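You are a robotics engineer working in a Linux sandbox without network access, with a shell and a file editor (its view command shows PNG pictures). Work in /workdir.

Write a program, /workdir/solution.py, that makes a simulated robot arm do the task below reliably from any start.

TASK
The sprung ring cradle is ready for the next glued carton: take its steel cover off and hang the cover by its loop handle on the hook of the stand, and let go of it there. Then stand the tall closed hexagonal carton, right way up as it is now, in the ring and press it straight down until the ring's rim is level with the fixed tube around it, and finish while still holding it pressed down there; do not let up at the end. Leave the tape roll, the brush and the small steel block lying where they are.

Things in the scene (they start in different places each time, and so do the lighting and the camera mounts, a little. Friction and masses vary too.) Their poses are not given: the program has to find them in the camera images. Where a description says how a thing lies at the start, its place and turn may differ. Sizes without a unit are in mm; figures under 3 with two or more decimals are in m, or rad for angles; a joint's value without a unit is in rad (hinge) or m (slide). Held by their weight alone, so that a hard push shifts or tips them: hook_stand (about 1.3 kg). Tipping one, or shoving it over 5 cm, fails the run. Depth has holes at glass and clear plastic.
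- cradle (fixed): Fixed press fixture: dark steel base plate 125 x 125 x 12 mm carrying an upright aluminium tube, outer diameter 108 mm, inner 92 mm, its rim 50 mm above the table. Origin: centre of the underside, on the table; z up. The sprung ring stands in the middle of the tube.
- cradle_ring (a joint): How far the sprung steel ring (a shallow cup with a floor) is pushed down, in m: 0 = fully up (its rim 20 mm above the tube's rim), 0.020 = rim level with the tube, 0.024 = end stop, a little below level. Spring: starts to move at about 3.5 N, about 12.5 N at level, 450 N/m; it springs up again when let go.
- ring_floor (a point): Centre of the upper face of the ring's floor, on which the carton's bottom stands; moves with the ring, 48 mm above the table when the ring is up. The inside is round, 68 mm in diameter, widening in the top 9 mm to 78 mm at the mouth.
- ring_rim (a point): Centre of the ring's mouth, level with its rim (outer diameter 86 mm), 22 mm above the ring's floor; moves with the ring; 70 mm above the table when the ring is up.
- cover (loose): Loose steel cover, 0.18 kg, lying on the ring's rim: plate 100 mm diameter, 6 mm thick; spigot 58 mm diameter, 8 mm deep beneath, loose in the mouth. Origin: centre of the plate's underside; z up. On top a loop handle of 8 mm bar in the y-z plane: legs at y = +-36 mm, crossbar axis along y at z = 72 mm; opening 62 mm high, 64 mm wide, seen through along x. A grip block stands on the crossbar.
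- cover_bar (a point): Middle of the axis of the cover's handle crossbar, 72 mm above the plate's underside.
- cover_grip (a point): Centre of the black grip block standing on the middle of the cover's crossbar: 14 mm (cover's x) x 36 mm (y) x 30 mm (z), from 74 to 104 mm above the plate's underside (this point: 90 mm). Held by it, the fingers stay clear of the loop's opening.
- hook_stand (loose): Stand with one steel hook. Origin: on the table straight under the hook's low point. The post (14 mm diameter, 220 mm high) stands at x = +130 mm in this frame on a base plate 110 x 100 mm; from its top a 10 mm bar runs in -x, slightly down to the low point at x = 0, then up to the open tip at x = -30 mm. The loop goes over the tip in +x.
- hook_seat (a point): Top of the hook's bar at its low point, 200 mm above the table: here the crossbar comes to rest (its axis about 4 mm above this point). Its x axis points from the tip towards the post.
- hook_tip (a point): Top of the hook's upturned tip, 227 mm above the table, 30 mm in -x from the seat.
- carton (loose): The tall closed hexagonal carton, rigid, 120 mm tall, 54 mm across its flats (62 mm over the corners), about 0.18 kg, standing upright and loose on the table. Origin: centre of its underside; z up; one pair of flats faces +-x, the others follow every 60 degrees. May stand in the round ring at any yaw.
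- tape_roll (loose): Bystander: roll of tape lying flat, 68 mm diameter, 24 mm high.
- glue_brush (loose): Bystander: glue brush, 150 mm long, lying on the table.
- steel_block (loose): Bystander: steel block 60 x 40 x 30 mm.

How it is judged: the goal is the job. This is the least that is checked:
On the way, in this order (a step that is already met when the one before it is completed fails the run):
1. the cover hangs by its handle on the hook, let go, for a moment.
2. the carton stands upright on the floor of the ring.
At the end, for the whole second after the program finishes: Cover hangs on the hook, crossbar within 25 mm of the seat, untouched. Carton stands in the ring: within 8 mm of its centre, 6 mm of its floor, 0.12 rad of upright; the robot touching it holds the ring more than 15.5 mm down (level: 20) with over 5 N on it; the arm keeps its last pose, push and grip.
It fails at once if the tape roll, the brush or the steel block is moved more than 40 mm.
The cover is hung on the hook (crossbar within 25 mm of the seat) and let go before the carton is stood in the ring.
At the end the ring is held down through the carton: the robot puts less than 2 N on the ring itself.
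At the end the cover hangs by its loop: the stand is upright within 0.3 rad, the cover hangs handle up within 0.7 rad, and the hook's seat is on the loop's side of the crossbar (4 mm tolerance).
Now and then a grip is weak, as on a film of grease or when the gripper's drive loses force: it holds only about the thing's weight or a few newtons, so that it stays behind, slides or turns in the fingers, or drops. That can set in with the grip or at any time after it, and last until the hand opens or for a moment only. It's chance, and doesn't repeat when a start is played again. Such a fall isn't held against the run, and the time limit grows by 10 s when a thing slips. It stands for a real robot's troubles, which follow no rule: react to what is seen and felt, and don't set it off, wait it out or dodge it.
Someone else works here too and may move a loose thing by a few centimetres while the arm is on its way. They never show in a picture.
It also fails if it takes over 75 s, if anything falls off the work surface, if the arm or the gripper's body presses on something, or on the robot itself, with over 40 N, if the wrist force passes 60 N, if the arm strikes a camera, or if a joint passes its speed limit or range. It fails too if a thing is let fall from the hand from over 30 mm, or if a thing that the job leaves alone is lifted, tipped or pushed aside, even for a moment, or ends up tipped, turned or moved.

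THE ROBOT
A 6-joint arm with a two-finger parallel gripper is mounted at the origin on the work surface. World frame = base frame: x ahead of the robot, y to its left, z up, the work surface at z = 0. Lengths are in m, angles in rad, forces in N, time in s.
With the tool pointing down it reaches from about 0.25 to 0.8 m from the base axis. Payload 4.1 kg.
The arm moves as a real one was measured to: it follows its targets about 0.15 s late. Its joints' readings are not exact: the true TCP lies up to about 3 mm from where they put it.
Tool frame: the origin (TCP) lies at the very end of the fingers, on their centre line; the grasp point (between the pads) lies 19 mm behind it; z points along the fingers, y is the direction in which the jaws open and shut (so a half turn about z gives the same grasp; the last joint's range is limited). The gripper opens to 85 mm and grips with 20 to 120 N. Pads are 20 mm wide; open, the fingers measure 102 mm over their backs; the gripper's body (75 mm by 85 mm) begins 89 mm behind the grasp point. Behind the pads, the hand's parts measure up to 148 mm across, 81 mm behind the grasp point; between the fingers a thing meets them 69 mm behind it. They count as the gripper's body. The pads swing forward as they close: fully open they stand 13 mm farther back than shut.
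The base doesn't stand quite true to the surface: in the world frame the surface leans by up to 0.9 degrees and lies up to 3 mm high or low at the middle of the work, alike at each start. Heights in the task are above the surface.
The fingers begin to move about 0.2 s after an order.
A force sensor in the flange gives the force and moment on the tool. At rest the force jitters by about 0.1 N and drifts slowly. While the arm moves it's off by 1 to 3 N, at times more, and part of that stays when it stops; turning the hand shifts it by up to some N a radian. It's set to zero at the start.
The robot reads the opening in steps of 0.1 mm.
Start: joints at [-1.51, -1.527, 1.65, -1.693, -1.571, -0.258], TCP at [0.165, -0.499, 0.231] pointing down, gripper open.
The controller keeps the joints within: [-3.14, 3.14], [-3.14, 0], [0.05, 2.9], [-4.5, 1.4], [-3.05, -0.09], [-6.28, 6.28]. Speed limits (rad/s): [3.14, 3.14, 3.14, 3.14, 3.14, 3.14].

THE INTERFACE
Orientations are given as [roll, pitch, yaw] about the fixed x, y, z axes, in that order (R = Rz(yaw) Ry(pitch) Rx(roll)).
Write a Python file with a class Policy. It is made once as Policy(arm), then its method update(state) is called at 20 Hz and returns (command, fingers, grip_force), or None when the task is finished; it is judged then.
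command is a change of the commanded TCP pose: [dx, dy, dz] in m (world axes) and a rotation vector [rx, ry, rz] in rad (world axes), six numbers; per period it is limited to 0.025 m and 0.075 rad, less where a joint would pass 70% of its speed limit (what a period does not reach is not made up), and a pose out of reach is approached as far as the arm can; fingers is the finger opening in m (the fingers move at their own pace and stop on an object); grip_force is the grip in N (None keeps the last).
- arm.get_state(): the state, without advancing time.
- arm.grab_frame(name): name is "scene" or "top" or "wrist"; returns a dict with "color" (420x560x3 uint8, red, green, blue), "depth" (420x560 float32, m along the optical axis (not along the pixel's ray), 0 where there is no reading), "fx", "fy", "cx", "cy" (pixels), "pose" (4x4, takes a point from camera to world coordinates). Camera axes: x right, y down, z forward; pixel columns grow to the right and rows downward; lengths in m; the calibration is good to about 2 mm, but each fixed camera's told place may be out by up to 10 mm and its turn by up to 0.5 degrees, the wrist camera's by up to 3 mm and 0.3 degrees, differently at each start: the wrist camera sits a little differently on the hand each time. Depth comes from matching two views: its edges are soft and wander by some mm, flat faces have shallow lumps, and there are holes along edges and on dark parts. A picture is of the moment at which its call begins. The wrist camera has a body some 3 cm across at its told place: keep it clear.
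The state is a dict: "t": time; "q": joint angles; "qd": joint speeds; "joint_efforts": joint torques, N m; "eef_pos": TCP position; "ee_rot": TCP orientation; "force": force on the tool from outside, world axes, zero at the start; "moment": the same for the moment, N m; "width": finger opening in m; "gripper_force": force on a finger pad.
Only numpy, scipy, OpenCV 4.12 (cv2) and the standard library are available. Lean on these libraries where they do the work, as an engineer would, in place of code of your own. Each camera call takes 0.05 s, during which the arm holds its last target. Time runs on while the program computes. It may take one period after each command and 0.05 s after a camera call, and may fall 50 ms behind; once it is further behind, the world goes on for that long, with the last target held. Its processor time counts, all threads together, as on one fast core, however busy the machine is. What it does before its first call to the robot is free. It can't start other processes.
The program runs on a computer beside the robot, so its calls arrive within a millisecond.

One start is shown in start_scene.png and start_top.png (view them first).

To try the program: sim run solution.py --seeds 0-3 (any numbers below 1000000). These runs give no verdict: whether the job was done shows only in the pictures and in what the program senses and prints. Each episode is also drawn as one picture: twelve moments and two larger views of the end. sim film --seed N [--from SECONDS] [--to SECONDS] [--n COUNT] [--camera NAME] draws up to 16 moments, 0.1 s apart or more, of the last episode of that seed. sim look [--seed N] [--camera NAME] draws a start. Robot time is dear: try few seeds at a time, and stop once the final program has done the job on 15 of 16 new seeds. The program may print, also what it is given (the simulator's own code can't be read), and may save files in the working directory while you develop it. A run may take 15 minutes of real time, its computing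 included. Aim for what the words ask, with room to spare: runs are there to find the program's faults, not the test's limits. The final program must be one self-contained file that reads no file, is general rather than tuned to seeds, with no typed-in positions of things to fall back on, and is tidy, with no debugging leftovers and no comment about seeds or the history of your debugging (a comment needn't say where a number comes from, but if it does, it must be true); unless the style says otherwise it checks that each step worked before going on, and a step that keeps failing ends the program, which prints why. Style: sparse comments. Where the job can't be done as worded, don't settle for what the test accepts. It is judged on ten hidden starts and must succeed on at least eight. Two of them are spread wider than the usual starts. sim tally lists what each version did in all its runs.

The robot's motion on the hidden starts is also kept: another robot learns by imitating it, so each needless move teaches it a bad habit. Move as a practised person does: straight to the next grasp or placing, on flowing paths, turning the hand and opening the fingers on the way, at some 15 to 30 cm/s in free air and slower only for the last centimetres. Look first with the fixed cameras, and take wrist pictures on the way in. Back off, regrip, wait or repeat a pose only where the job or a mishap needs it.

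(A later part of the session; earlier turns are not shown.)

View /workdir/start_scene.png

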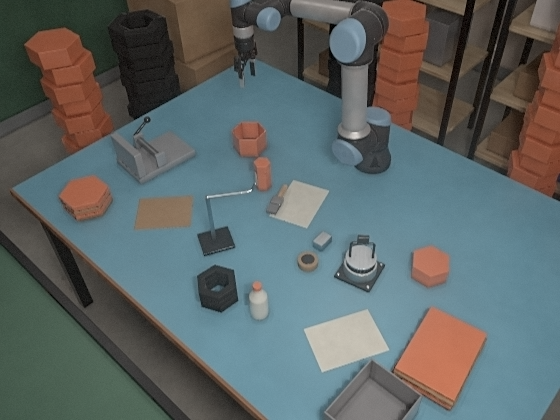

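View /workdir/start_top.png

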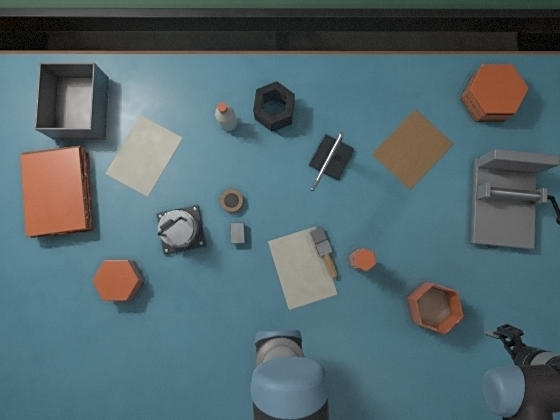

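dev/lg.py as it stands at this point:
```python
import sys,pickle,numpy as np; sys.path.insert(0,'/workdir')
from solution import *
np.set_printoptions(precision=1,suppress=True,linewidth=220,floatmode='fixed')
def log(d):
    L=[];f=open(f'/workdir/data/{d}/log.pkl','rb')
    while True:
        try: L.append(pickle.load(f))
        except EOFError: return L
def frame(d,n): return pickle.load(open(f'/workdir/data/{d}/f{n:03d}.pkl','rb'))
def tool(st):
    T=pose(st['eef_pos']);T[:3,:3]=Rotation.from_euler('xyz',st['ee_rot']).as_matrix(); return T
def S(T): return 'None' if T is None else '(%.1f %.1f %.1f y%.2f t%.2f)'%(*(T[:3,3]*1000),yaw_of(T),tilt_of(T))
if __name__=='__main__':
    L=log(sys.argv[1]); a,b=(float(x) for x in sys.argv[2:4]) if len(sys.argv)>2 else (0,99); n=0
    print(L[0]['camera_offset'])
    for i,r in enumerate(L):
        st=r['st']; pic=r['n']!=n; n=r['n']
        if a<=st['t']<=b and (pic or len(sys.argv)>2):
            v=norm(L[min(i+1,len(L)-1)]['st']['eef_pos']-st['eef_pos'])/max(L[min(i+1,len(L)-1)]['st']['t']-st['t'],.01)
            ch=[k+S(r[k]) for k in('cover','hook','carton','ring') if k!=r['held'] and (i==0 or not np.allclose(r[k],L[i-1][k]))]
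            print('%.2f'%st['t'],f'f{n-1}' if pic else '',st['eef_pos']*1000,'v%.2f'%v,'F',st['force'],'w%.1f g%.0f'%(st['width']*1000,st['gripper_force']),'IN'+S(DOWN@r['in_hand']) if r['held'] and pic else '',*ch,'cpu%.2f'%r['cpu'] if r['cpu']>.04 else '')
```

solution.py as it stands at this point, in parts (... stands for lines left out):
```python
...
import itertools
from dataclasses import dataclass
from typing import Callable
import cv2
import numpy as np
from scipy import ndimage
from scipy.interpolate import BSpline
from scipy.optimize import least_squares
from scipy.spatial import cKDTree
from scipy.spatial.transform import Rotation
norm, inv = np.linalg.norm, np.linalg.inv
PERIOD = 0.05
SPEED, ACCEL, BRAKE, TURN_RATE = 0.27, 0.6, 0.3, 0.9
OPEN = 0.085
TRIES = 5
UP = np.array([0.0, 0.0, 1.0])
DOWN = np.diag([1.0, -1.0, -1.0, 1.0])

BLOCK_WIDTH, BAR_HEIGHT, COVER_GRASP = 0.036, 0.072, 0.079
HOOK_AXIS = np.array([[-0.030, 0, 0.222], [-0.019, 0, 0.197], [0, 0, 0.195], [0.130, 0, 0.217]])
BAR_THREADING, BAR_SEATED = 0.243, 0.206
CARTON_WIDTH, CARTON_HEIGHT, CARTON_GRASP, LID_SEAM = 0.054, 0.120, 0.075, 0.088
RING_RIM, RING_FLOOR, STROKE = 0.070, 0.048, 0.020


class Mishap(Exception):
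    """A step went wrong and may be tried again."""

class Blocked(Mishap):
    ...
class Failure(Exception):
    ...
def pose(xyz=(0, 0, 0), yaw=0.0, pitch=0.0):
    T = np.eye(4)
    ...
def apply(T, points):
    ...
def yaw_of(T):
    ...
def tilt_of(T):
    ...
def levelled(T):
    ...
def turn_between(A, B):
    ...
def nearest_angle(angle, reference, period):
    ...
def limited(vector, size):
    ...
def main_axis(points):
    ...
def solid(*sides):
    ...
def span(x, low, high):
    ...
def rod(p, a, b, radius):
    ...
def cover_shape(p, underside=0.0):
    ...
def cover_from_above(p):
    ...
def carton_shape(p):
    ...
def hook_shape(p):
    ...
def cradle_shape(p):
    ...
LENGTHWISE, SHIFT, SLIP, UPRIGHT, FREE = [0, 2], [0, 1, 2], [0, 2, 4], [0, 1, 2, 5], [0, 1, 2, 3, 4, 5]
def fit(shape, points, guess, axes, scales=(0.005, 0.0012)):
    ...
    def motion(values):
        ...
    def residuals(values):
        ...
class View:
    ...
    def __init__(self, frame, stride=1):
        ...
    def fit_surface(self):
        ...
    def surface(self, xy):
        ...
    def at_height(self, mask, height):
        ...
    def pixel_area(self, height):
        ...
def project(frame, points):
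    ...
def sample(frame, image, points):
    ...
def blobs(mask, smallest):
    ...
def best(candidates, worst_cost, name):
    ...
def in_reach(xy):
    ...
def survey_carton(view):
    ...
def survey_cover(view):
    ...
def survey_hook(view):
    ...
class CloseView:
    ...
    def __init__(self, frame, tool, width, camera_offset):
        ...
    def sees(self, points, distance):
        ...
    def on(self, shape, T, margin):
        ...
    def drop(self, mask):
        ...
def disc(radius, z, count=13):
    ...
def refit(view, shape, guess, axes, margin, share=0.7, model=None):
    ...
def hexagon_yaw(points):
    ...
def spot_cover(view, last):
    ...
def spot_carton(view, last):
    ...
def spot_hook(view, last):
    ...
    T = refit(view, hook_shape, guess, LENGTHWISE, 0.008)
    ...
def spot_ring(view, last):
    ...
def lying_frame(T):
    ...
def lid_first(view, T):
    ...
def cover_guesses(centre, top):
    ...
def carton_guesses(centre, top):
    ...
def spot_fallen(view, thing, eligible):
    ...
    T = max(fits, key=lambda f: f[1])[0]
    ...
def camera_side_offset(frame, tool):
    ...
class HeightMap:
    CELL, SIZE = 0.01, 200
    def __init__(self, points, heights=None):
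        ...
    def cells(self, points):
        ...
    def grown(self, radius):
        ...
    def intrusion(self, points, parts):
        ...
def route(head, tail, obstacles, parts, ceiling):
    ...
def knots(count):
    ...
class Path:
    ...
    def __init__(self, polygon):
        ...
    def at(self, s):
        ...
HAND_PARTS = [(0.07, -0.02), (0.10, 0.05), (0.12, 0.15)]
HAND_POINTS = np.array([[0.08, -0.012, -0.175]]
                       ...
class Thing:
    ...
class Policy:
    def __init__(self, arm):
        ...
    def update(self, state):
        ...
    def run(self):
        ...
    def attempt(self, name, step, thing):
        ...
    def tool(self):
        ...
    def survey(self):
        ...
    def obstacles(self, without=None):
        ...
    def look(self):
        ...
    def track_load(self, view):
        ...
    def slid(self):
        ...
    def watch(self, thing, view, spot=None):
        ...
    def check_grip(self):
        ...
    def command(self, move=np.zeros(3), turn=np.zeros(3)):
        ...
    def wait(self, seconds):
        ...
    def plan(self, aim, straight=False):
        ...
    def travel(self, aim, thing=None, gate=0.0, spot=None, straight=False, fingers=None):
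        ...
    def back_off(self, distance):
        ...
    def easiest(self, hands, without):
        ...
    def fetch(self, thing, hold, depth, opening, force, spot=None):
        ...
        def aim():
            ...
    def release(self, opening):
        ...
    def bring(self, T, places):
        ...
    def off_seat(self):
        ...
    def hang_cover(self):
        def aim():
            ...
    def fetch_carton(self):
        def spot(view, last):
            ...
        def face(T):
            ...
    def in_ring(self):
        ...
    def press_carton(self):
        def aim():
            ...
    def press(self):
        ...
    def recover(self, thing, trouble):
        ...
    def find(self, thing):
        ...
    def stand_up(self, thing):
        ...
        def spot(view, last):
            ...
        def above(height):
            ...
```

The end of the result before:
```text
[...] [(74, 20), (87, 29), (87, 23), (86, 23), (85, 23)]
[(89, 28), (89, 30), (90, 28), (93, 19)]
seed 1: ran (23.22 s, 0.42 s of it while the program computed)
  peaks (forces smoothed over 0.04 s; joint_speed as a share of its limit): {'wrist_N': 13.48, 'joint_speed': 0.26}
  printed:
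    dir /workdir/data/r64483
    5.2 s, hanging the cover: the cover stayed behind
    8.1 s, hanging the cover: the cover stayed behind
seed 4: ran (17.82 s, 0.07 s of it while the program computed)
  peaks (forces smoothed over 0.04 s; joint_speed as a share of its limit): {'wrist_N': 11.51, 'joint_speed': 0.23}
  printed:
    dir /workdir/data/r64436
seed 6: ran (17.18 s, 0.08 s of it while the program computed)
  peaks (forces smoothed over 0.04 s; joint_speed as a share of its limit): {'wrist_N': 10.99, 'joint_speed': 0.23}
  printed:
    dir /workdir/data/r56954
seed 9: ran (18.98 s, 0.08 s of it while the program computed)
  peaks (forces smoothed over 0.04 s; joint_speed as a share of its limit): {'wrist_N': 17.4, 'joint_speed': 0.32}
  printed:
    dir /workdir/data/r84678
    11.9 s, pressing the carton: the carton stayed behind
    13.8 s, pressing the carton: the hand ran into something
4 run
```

```bash
cd /workdir; sed -i 's/0.075, 0.088$/0.075, 0.089/' solution.py; python3 dev/lg.py r64483 4.2 6; python3 dev/lg.py r64483 | sed -n 10,32p;  python3 dev/lg.py r84678 10.9 15
```

```text
0.003272093783786262
4.23  [556.5 240.0 161.5] v0.08 F [2.0 4.8 0.1] w70.0 g0  
4.28  [556.6 240.0 157.6] v0.07 F [ 1.6  5.6 -0.1] w70.0 g0  
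4.33  [556.6 240.0 154.2] v0.06 F [1.4 5.2 0.4] w70.0 g0  
4.38  [556.6 240.1 151.3] v0.05 F [1.7 5.6 0.2] w70.0 g0  
4.43  [556.6 240.1 149.0] v0.03 F [1.7 5.0 0.2] w70.0 g0  
4.48  [556.7 240.1 147.5] v0.02 F [1.6 5.2 0.2] w70.0 g0  
4.53  [556.6 240.1 146.5] v0.01 F [ 1.8  5.3 -0.0] w70.0 g0  
4.58  [556.7 240.1 146.1] v0.00 F [1.8 5.3 0.5] w70.0 g0  
4.63  [556.7 240.1 145.8] v0.00 F [2.0 5.4 0.1] w64.1 g0  
4.68  [556.7 240.1 145.7] v0.00 F [1.8 5.5 0.2] w56.6 g0  
4.73  [556.7 240.1 145.6] v0.00 F [1.6 5.1 0.2] w49.1 g0  
4.78  [556.7 240.1 145.6] v0.00 F [1.7 5.5 0.1] w41.7 g0  
4.83  [556.8 240.1 145.6] v0.00 F [1.3 3.3 1.8] w34.3 g27  
4.88  [556.8 240.1 145.7] v0.00 F [1.3 5.1 2.2] w32.5 g62  
4.93  [556.8 240.1 145.7] v0.00 F [1.2 5.2 2.5] w32.5 g62  
4.98  [556.8 240.1 145.8] v0.00 F [1.1 4.8 2.4] w32.5 g62  
5.03  [556.8 240.1 146.0] v0.02 F [1.5 5.1 1.8] w32.5 g63  
5.08  [556.7 240.0 146.9] v0.04 F [ 1.4  5.6 -2.4] w34.2 g34  
5.13  [556.5 240.1 148.8] v0.07 F [ 2.0  5.5 -1.5] w35.4 g11  
5.18  [556.5 240.0 152.2] v0.10 F [ 1.6  5.5 -1.1] w35.6 g7  
5.23 f9 [556.6 240.1 157.0] v0.12 F [ 1.9  6.7 -1.9] w35.5 g6  cover(556.9 240.1 67.0 y0.01 t0.01) 
5.33  [556.9 240.1 169.0] v0.08 F [1.2 4.9 0.3] w35.5 g3  
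5.38  [557.0 240.1 173.2] v0.06 F [ 1.4  5.0 -0.3] w24.5 g0  
5.43  [556.9 240.1 176.3] v0.05 F [ 1.8  4.9 -0.4] w12.3 g0  
5.48  [556.9 240.1 178.6] v0.03 F [ 1.6  5.6 -0.2] w1.3 g0  
5.53  [556.9 240.1 180.1] v0.02 F [2.0 5.4 0.2] w7.3 g0  
5.58  [556.8 240.1 180.9] v0.01 F [ 1.5  5.4 -0.1] w14.8 g0  
5.63  [556.8 240.1 181.3] v0.00 F [ 1.7  5.5 -0.3] w22.3 g0  
5.68  [556.8 240.1 181.5] v0.00 F [ 1.4  5.3 -0.4] w29.7 g0  
5.73  [556.8 240.1 181.6] v0.00 F [ 1.4  5.4 -0.2] w37.2 g0  
5.78  [556.7 240.1 181.7] v0.00 F [ 1.6  5.2 -0.4] w44.8 g0  
5.83  [556.7 240.1 181.7] v0.00 F [ 1.4  5.1 -0.2] w52.3 g0  
5.88  [556.7 240.1 181.7] v0.00 F [ 1.4  5.3 -0.3] w59.7 g0  
5.93  [556.7 240.1 181.7] v0.00 F [ 1.5  5.1 -0.3] w67.2 g0  
5.98  [556.7 240.1 181.7] v0.00 F [ 1.3  5.2 -0.1] w74.8 g0  
5.23 f9 [556.6 240.1 157.0] v0.12 F [ 1.9  6.7 -1.9] w35.5 g6  cover(556.9 240.1 67.0 y0.01 t0.01) 
6.03 f10 [556.7 240.1 181.8] v0.00 F [ 1.3  5.0 -0.0] w82.3 g0  cpu0.25
6.43 f11 [556.7 240.1 181.9] v0.00 F [ 1.7  5.7 -0.2] w85.0 g0  cover(568.9 237.9 67.7 y0.05 t0.15) 
6.78 f12 [557.3 240.6 176.1] v0.08 F [0.8 5.7 0.8] w71.7 g0  cover(556.5 239.0 66.6 y0.01 t0.01) 
8.08 f13 [556.4 239.0 157.0] v0.12 F [ 1.4  5.6 -1.5] w35.5 g8  cover(556.6 238.9 67.1 y0.01 t0.00) 
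8.88 f14 [556.6 239.1 181.8] v0.00 F [ 1.3  5.4 -0.1] w82.4 g0  cpu0.19
9.22 f15 [556.6 239.1 182.0] v0.00 F [ 1.8  5.5 -0.3] w85.0 g0  cover(557.2 239.8 66.8 y-0.00 t0.02) 
9.57 f16 [556.9 239.3 171.1] v0.09 F [1.9 6.0 1.2] w71.7 g0  cover(556.2 237.7 66.7 y-0.00 t0.01) 
10.72 f17 [556.1 237.9 157.0] v0.12 F [ 1.6  5.0 -3.5] w32.5 g62 IN(0.5 0.0 -79.9 y-0.00 t0.01) 
11.03 f18 [555.7 231.2 189.5] v0.17 F [ 1.3  6.9 -2.2] w32.5 g62 IN(0.1 0.0 -79.8 y-0.00 t0.00) 
11.32 f19 [550.1 174.7 218.3] v0.28 F [ 1.5  7.8 -2.0] w32.5 g62 IN(0.4 0.0 -79.8 y-0.00 t0.01) ring(556.8 239.7 -4.0 y-0.00 t0.00) 
11.62 f20 [542.2  97.6 239.8] v0.28 F [ 1.4  6.1 -2.0] w32.5 g62 IN(0.4 0.0 -79.8 y-0.00 t0.01) 
11.93 f21 [533.8  18.2 252.2] v0.28 F [ 1.9  6.8 -0.9] w32.5 g62 IN(0.6 0.0 -79.8 y-0.00 t0.01) 
12.22 f22 [525.2 -62.2 255.5] v0.28 F [ 1.0  7.8 -0.5] w32.5 g62 IN(0.2 0.0 -79.8 y-0.00 t0.00) 
12.53 f23 [ 516.8 -142.6  255.0] v0.28 F [ 0.9  7.2 -1.2] w32.5 g62 IN(0.7 0.0 -79.8 y-0.00 t0.01) hook(598.2 -307.6 1.3 y0.41 t0.00) 
12.82 f24 [ 513.3 -231.1  254.4] v0.31 F [ 1.0  7.0 -1.3] w32.5 g62 IN(0.4 0.0 -79.7 y-0.00 t0.01) hook(596.1 -309.0 1.5 y0.41 t0.00) 
13.12 f25 [ 511.3 -306.6  252.9] v0.15 F [ 1.0  7.2 -1.2] w32.5 g62 IN(0.1 0.0 -79.8 y-0.00 t0.00) hook(596.0 -310.1 2.0 y0.41 t0.00) 
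13.43 f26 [ 523.0 -333.9  252.5] v0.13 F [-0.5  5.7 -2.5] w32.5 g62 IN(0.4 0.0 -79.9 y-0.00 t0.01) hook(596.8 -310.4 2.1 y0.41 t0.00) 
13.72 f27 [ 566.7 -321.6  252.6] v0.14 F [ 0.7  6.6 -2.3] w32.5 g62 IN(0.5 0.0 -79.8 y-0.00 t0.01) hook(596.9 -310.6 2.0 y0.41 t0.00) 
14.03 f28 [ 593.6 -311.6  236.4] v0.09 F [ 1.0  6.5 -2.0] w32.5 g62 IN(-0.0 0.0 -79.8 y-0.00 t0.00) 
14.68 f29 [ 597.1 -310.4  215.9] v0.00 F [0.7 7.0 0.1] w60.9 g0  cover(597.8 -312.8 135.1 y0.42 t0.03) carton(519.1 -10.4 0.0 y0.41 t0.00) 
15.03 f30 [ 597.0 -310.4  227.3] v0.13 F [ 0.9  6.0 -1.2] w64.1 g0  
15.32 f31 [ 596.4 -307.8  258.4] v0.11 F [ 1.4  5.2 -0.5] w64.1 g0  
-0.00019046048326621517
10.93  [441.8 -88.3  95.2] v0.10 F [-2.9  2.7  0.1] w85.0 g0  
10.98  [441.8 -88.4  90.2] v0.09 F [-2.4  3.3  0.1] w85.0 g0  
11.03  [441.8 -88.4  85.8] v0.07 F [-2.8  3.3 -0.7] w85.0 g0  
11.08  [441.7 -88.4  82.3] v0.05 F [-3.3  3.5  0.1] w85.0 g0  
11.13  [441.7 -88.5  79.6] v0.04 F [-3.5  3.2  0.1] w85.0 g0  
11.18  [441.7 -88.5  77.7] v0.02 F [-2.9  3.2 -0.1] w85.0 g0  
11.23  [441.7 -88.5  76.5] v0.01 F [-2.6  3.2 -0.2] w85.0 g0  
11.28  [441.7 -88.5  75.8] v0.01 F [-2.5  3.2  0.2] w85.0 g0  
11.33  [441.7 -88.5  75.5] v0.00 F [-2.6  3.2  0.3] w85.0 g0  
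11.38  [441.7 -88.5  75.3] v0.00 F [-2.9  3.1 -0.1] w79.0 g0  
11.43  [441.7 -88.5  75.2] v0.00 F [-2.9  3.3 -0.1] w71.7 g0  
11.48  [441.8 -88.5  75.2] v0.00 F [-2.7  3.0  0.2] w64.1 g0  
11.53  [441.8 -88.5  75.1] v0.02 F [-2.5  3.3  0.3] w56.6 g0  
11.58  [442.3 -88.8  75.8] v0.00 F [-0.9  2.2  8.5] w51.4 g83  
11.63  [442.4 -88.8  75.8] v0.00 F [-3.5  4.1 10.7] w51.4 g83  
11.68  [442.4 -88.8  75.9] v0.00 F [-3.5  4.0 10.1] w51.4 g83  
11.73  [442.2 -88.8  76.0] v0.02 F [-1.8  2.5  1.2] w51.4 g83  
11.78  [441.8 -88.6  76.6] v0.04 F [-3.3  3.4 -2.8] w51.4 g82  
11.83  [441.5 -88.4  78.4] v0.07 F [-2.6  3.5 -2.6] w53.3 g23  
11.88  [441.6 -88.4  81.8] v0.10 F [-3.2  3.4 -1.7] w53.7 g7  
11.93 f29 [441.6 -88.4  86.6] v0.15 F [-2.8  3.2 -2.2] w53.8 g5  carton(441.8 -88.2 0.4 y0.62 t0.00) 
12.03  [442.0 -88.6 101.4] v0.12 F [-3.1  3.0  0.6] w53.8 g3  
12.08  [442.0 -88.6 107.4] v0.09 F [-3.4  3.7 -0.7] w53.8 g3  
12.13  [442.0 -88.6 112.1] v0.07 F [-3.3  4.2 -0.5] w53.7 g3  
12.18  [442.0 -88.6 115.7] v0.05 F [-2.8  3.6  0.1] w50.8 g0  
12.23  [442.0 -88.6 118.0] v0.03 F [-2.6  2.8 -0.3] w56.7 g0  
12.28  [441.9 -88.6 119.4] v0.01 F [-2.5  3.3 -0.3] w64.3 g0  
12.33  [441.9 -88.6 120.1] v0.01 F [-2.3  3.6 -0.2] w71.8 g0  
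12.38 f30 [441.8 -88.5 120.4] v0.00 F [-2.5  3.4 -0.3] w79.3 g0  cpu0.08
12.48  [441.8 -88.5 120.7] v0.00 F [-3.1  3.4 -0.8] w85.0 g0  
12.53  [441.8 -88.5 120.8] v0.01 F [-2.9  3.1 -0.8] w85.0 g0  
12.58 f31 [441.8 -88.5 121.1] v0.00 F [-2.6  3.0 -0.5] w85.0 g0  carton(441.8 -88.3 0.1 y0.58 t0.02) 
12.68  [441.8 -88.5 121.6] v0.00 F [-2.9  3.0 -0.3] w85.0 g0  
12.73  [441.8 -88.6 121.4] v0.02 F [-2.7  2.7 -0.3] w85.0 g0  
12.78  [441.9 -88.6 120.4] v0.04 F [-2.9  2.8 -0.2] w85.0 g0  
12.83  [441.9 -88.6 118.1] v0.07 F [-2.9  2.8  0.0] w85.0 g0  
12.88  [442.0 -88.6 114.7] v0.09 F [-2.4  3.0  0.8] w85.0 g0  
12.93 f32 [442.0 -88.6 110.0] v0.11 F [-2.7  2.6  1.1] w85.0 g0  
13.03  [441.8 -88.4  99.2] v0.09 F [-2.8  3.7 -0.7] w85.0 g0  
13.08  [441.8 -88.4  94.9] v0.09 F [-2.9  3.8  0.3] w85.0 g0  
13.13  [441.8 -88.4  90.6] v0.08 F [-3.4  2.9  0.4] w85.0 g0  
13.18  [441.8 -88.4  86.6] v0.07 F [-3.1  2.5  0.1] w85.0 g0  
13.23  [441.8 -88.3  83.2] v0.06 F [-2.9  2.5 -0.2] w85.0 g0  
13.28  [441.7 -88.3  80.4] v0.04 F [-2.4  3.1  0.3] w85.0 g0  
13.33  [441.7 -88.3  78.3] v0.03 F [-2.9  2.9 -0.1] w85.0 g0  
13.38  [441.7 -88.3  76.9] v0.02 F [-3.0  3.1 -0.4] w85.0 g0  
13.43  [441.7 -88.3  76.0] v0.01 F [-3.2  3.3 -0.1] w85.0 g0  
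13.48  [441.7 -88.3  75.6] v0.00 F [-2.8  3.5 -0.2] w85.0 g0  
13.53  [441.7 -88.3  75.3] v0.00 F [-2.8  3.3 -0.1] w79.0 g0  
13.58  [441.8 -88.3  75.2] v0.00 F [-2.9  3.4 -0.2] w71.7 g0  
13.63  [441.8 -88.3  75.2] v0.00 F [-2.8  3.0 -0.2] w64.1 g0  
13.68  [441.8 -88.3  75.1] v0.02 F [-3.3  6.1  0.4] w56.6 g0  
13.73  [442.4 -88.5  75.9] v0.00 F [-1.6  2.0 10.1] w51.5 g82  
13.78  [442.4 -88.6  75.9] v0.00 F [-4.0  4.5 12.6] w51.5 g82  
13.83  [442.4 -88.6  75.9] v0.00 F [-3.8  4.4 12.3] w51.5 g82  
13.88  [442.4 -88.6  76.0] v0.00 F [-1.9  2.9  5.8] w51.4 g83  
13.93  [442.5 -88.7  76.0] v0.00 F [-2.4  2.5  3.0] w51.4 g84  
13.98  [442.5 -88.7  76.0] v0.00 F [-2.3  2.5  1.8] w51.4 g83  
14.03  [442.5 -88.7  76.0] v0.00 F [-2.1  2.6  0.4] w52.1 g56  
14.08  [442.3 -88.8  76.2] v0.02 F [-2.7  3.4 -2.2] w52.3 g52  
14.13  [442.1 -89.1  77.0] v0.04 F [-2.7  3.5 -2.5] w52.3 g51  
14.18  [441.8 -89.8  78.9] v0.07 F [-2.5  3.6 -3.1] w52.3 g51  
14.23  [441.5 -91.2  82.0] v0.10 F [-3.1  3.2 -2.8] w52.3 g51  
14.28 f33 [441.1 -93.1  86.4] v0.15 F [-2.4  4.2 -3.9] w52.3 g51 IN(0.3 0.0 -75.9 y-0.00 t0.00) 
14.38  [439.9 -99.2  99.9] v0.16 F [-1.8  3.1 -2.8] w52.3 g51  
14.43  [ 438.9 -102.5  107.4] v0.22 F [-1.9  4.0 -3.5] w52.3 g51  
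14.48  [ 437.8 -107.0  117.3] v0.25 F [-2.5  4.1 -2.9] w52.3 g51  
14.53  [ 436.8 -112.3  128.6] v0.26 F [-1.3  4.4 -2.7] w52.3 g51  
14.58 f34 [ 435.5 -118.0  140.4] v0.28 F [-2.1  3.2 -2.5] w52.3 g51 IN(0.8 0.0 -75.8 y-0.00 t0.01) 
14.68  [ 432.8 -130.4  165.0] v0.24 F [-2.6  2.9 -0.9] w52.3 g51  
14.73  [ 431.2 -135.9  175.4] v0.26 F [-2.5  4.3 -3.4] w52.3 g51  
14.78  [ 429.5 -142.4  186.8] v0.26 F [-2.2  3.7 -2.1] w52.3 g51  
14.83  [ 427.9 -149.1  197.8] v0.24 F [-2.7  2.6 -0.5] w52.3 g51  
14.88 f35 [ 426.3 -155.6  207.7] v0.21 F [-2.5  3.5 -1.0] w52.3 g51 IN(0.8 0.0 -75.8 y-0.00 t0.01) 
14.98  [ 422.9 -168.7  223.6] v0.16 F [-1.9  3.9 -1.1] w52.3 g51
```

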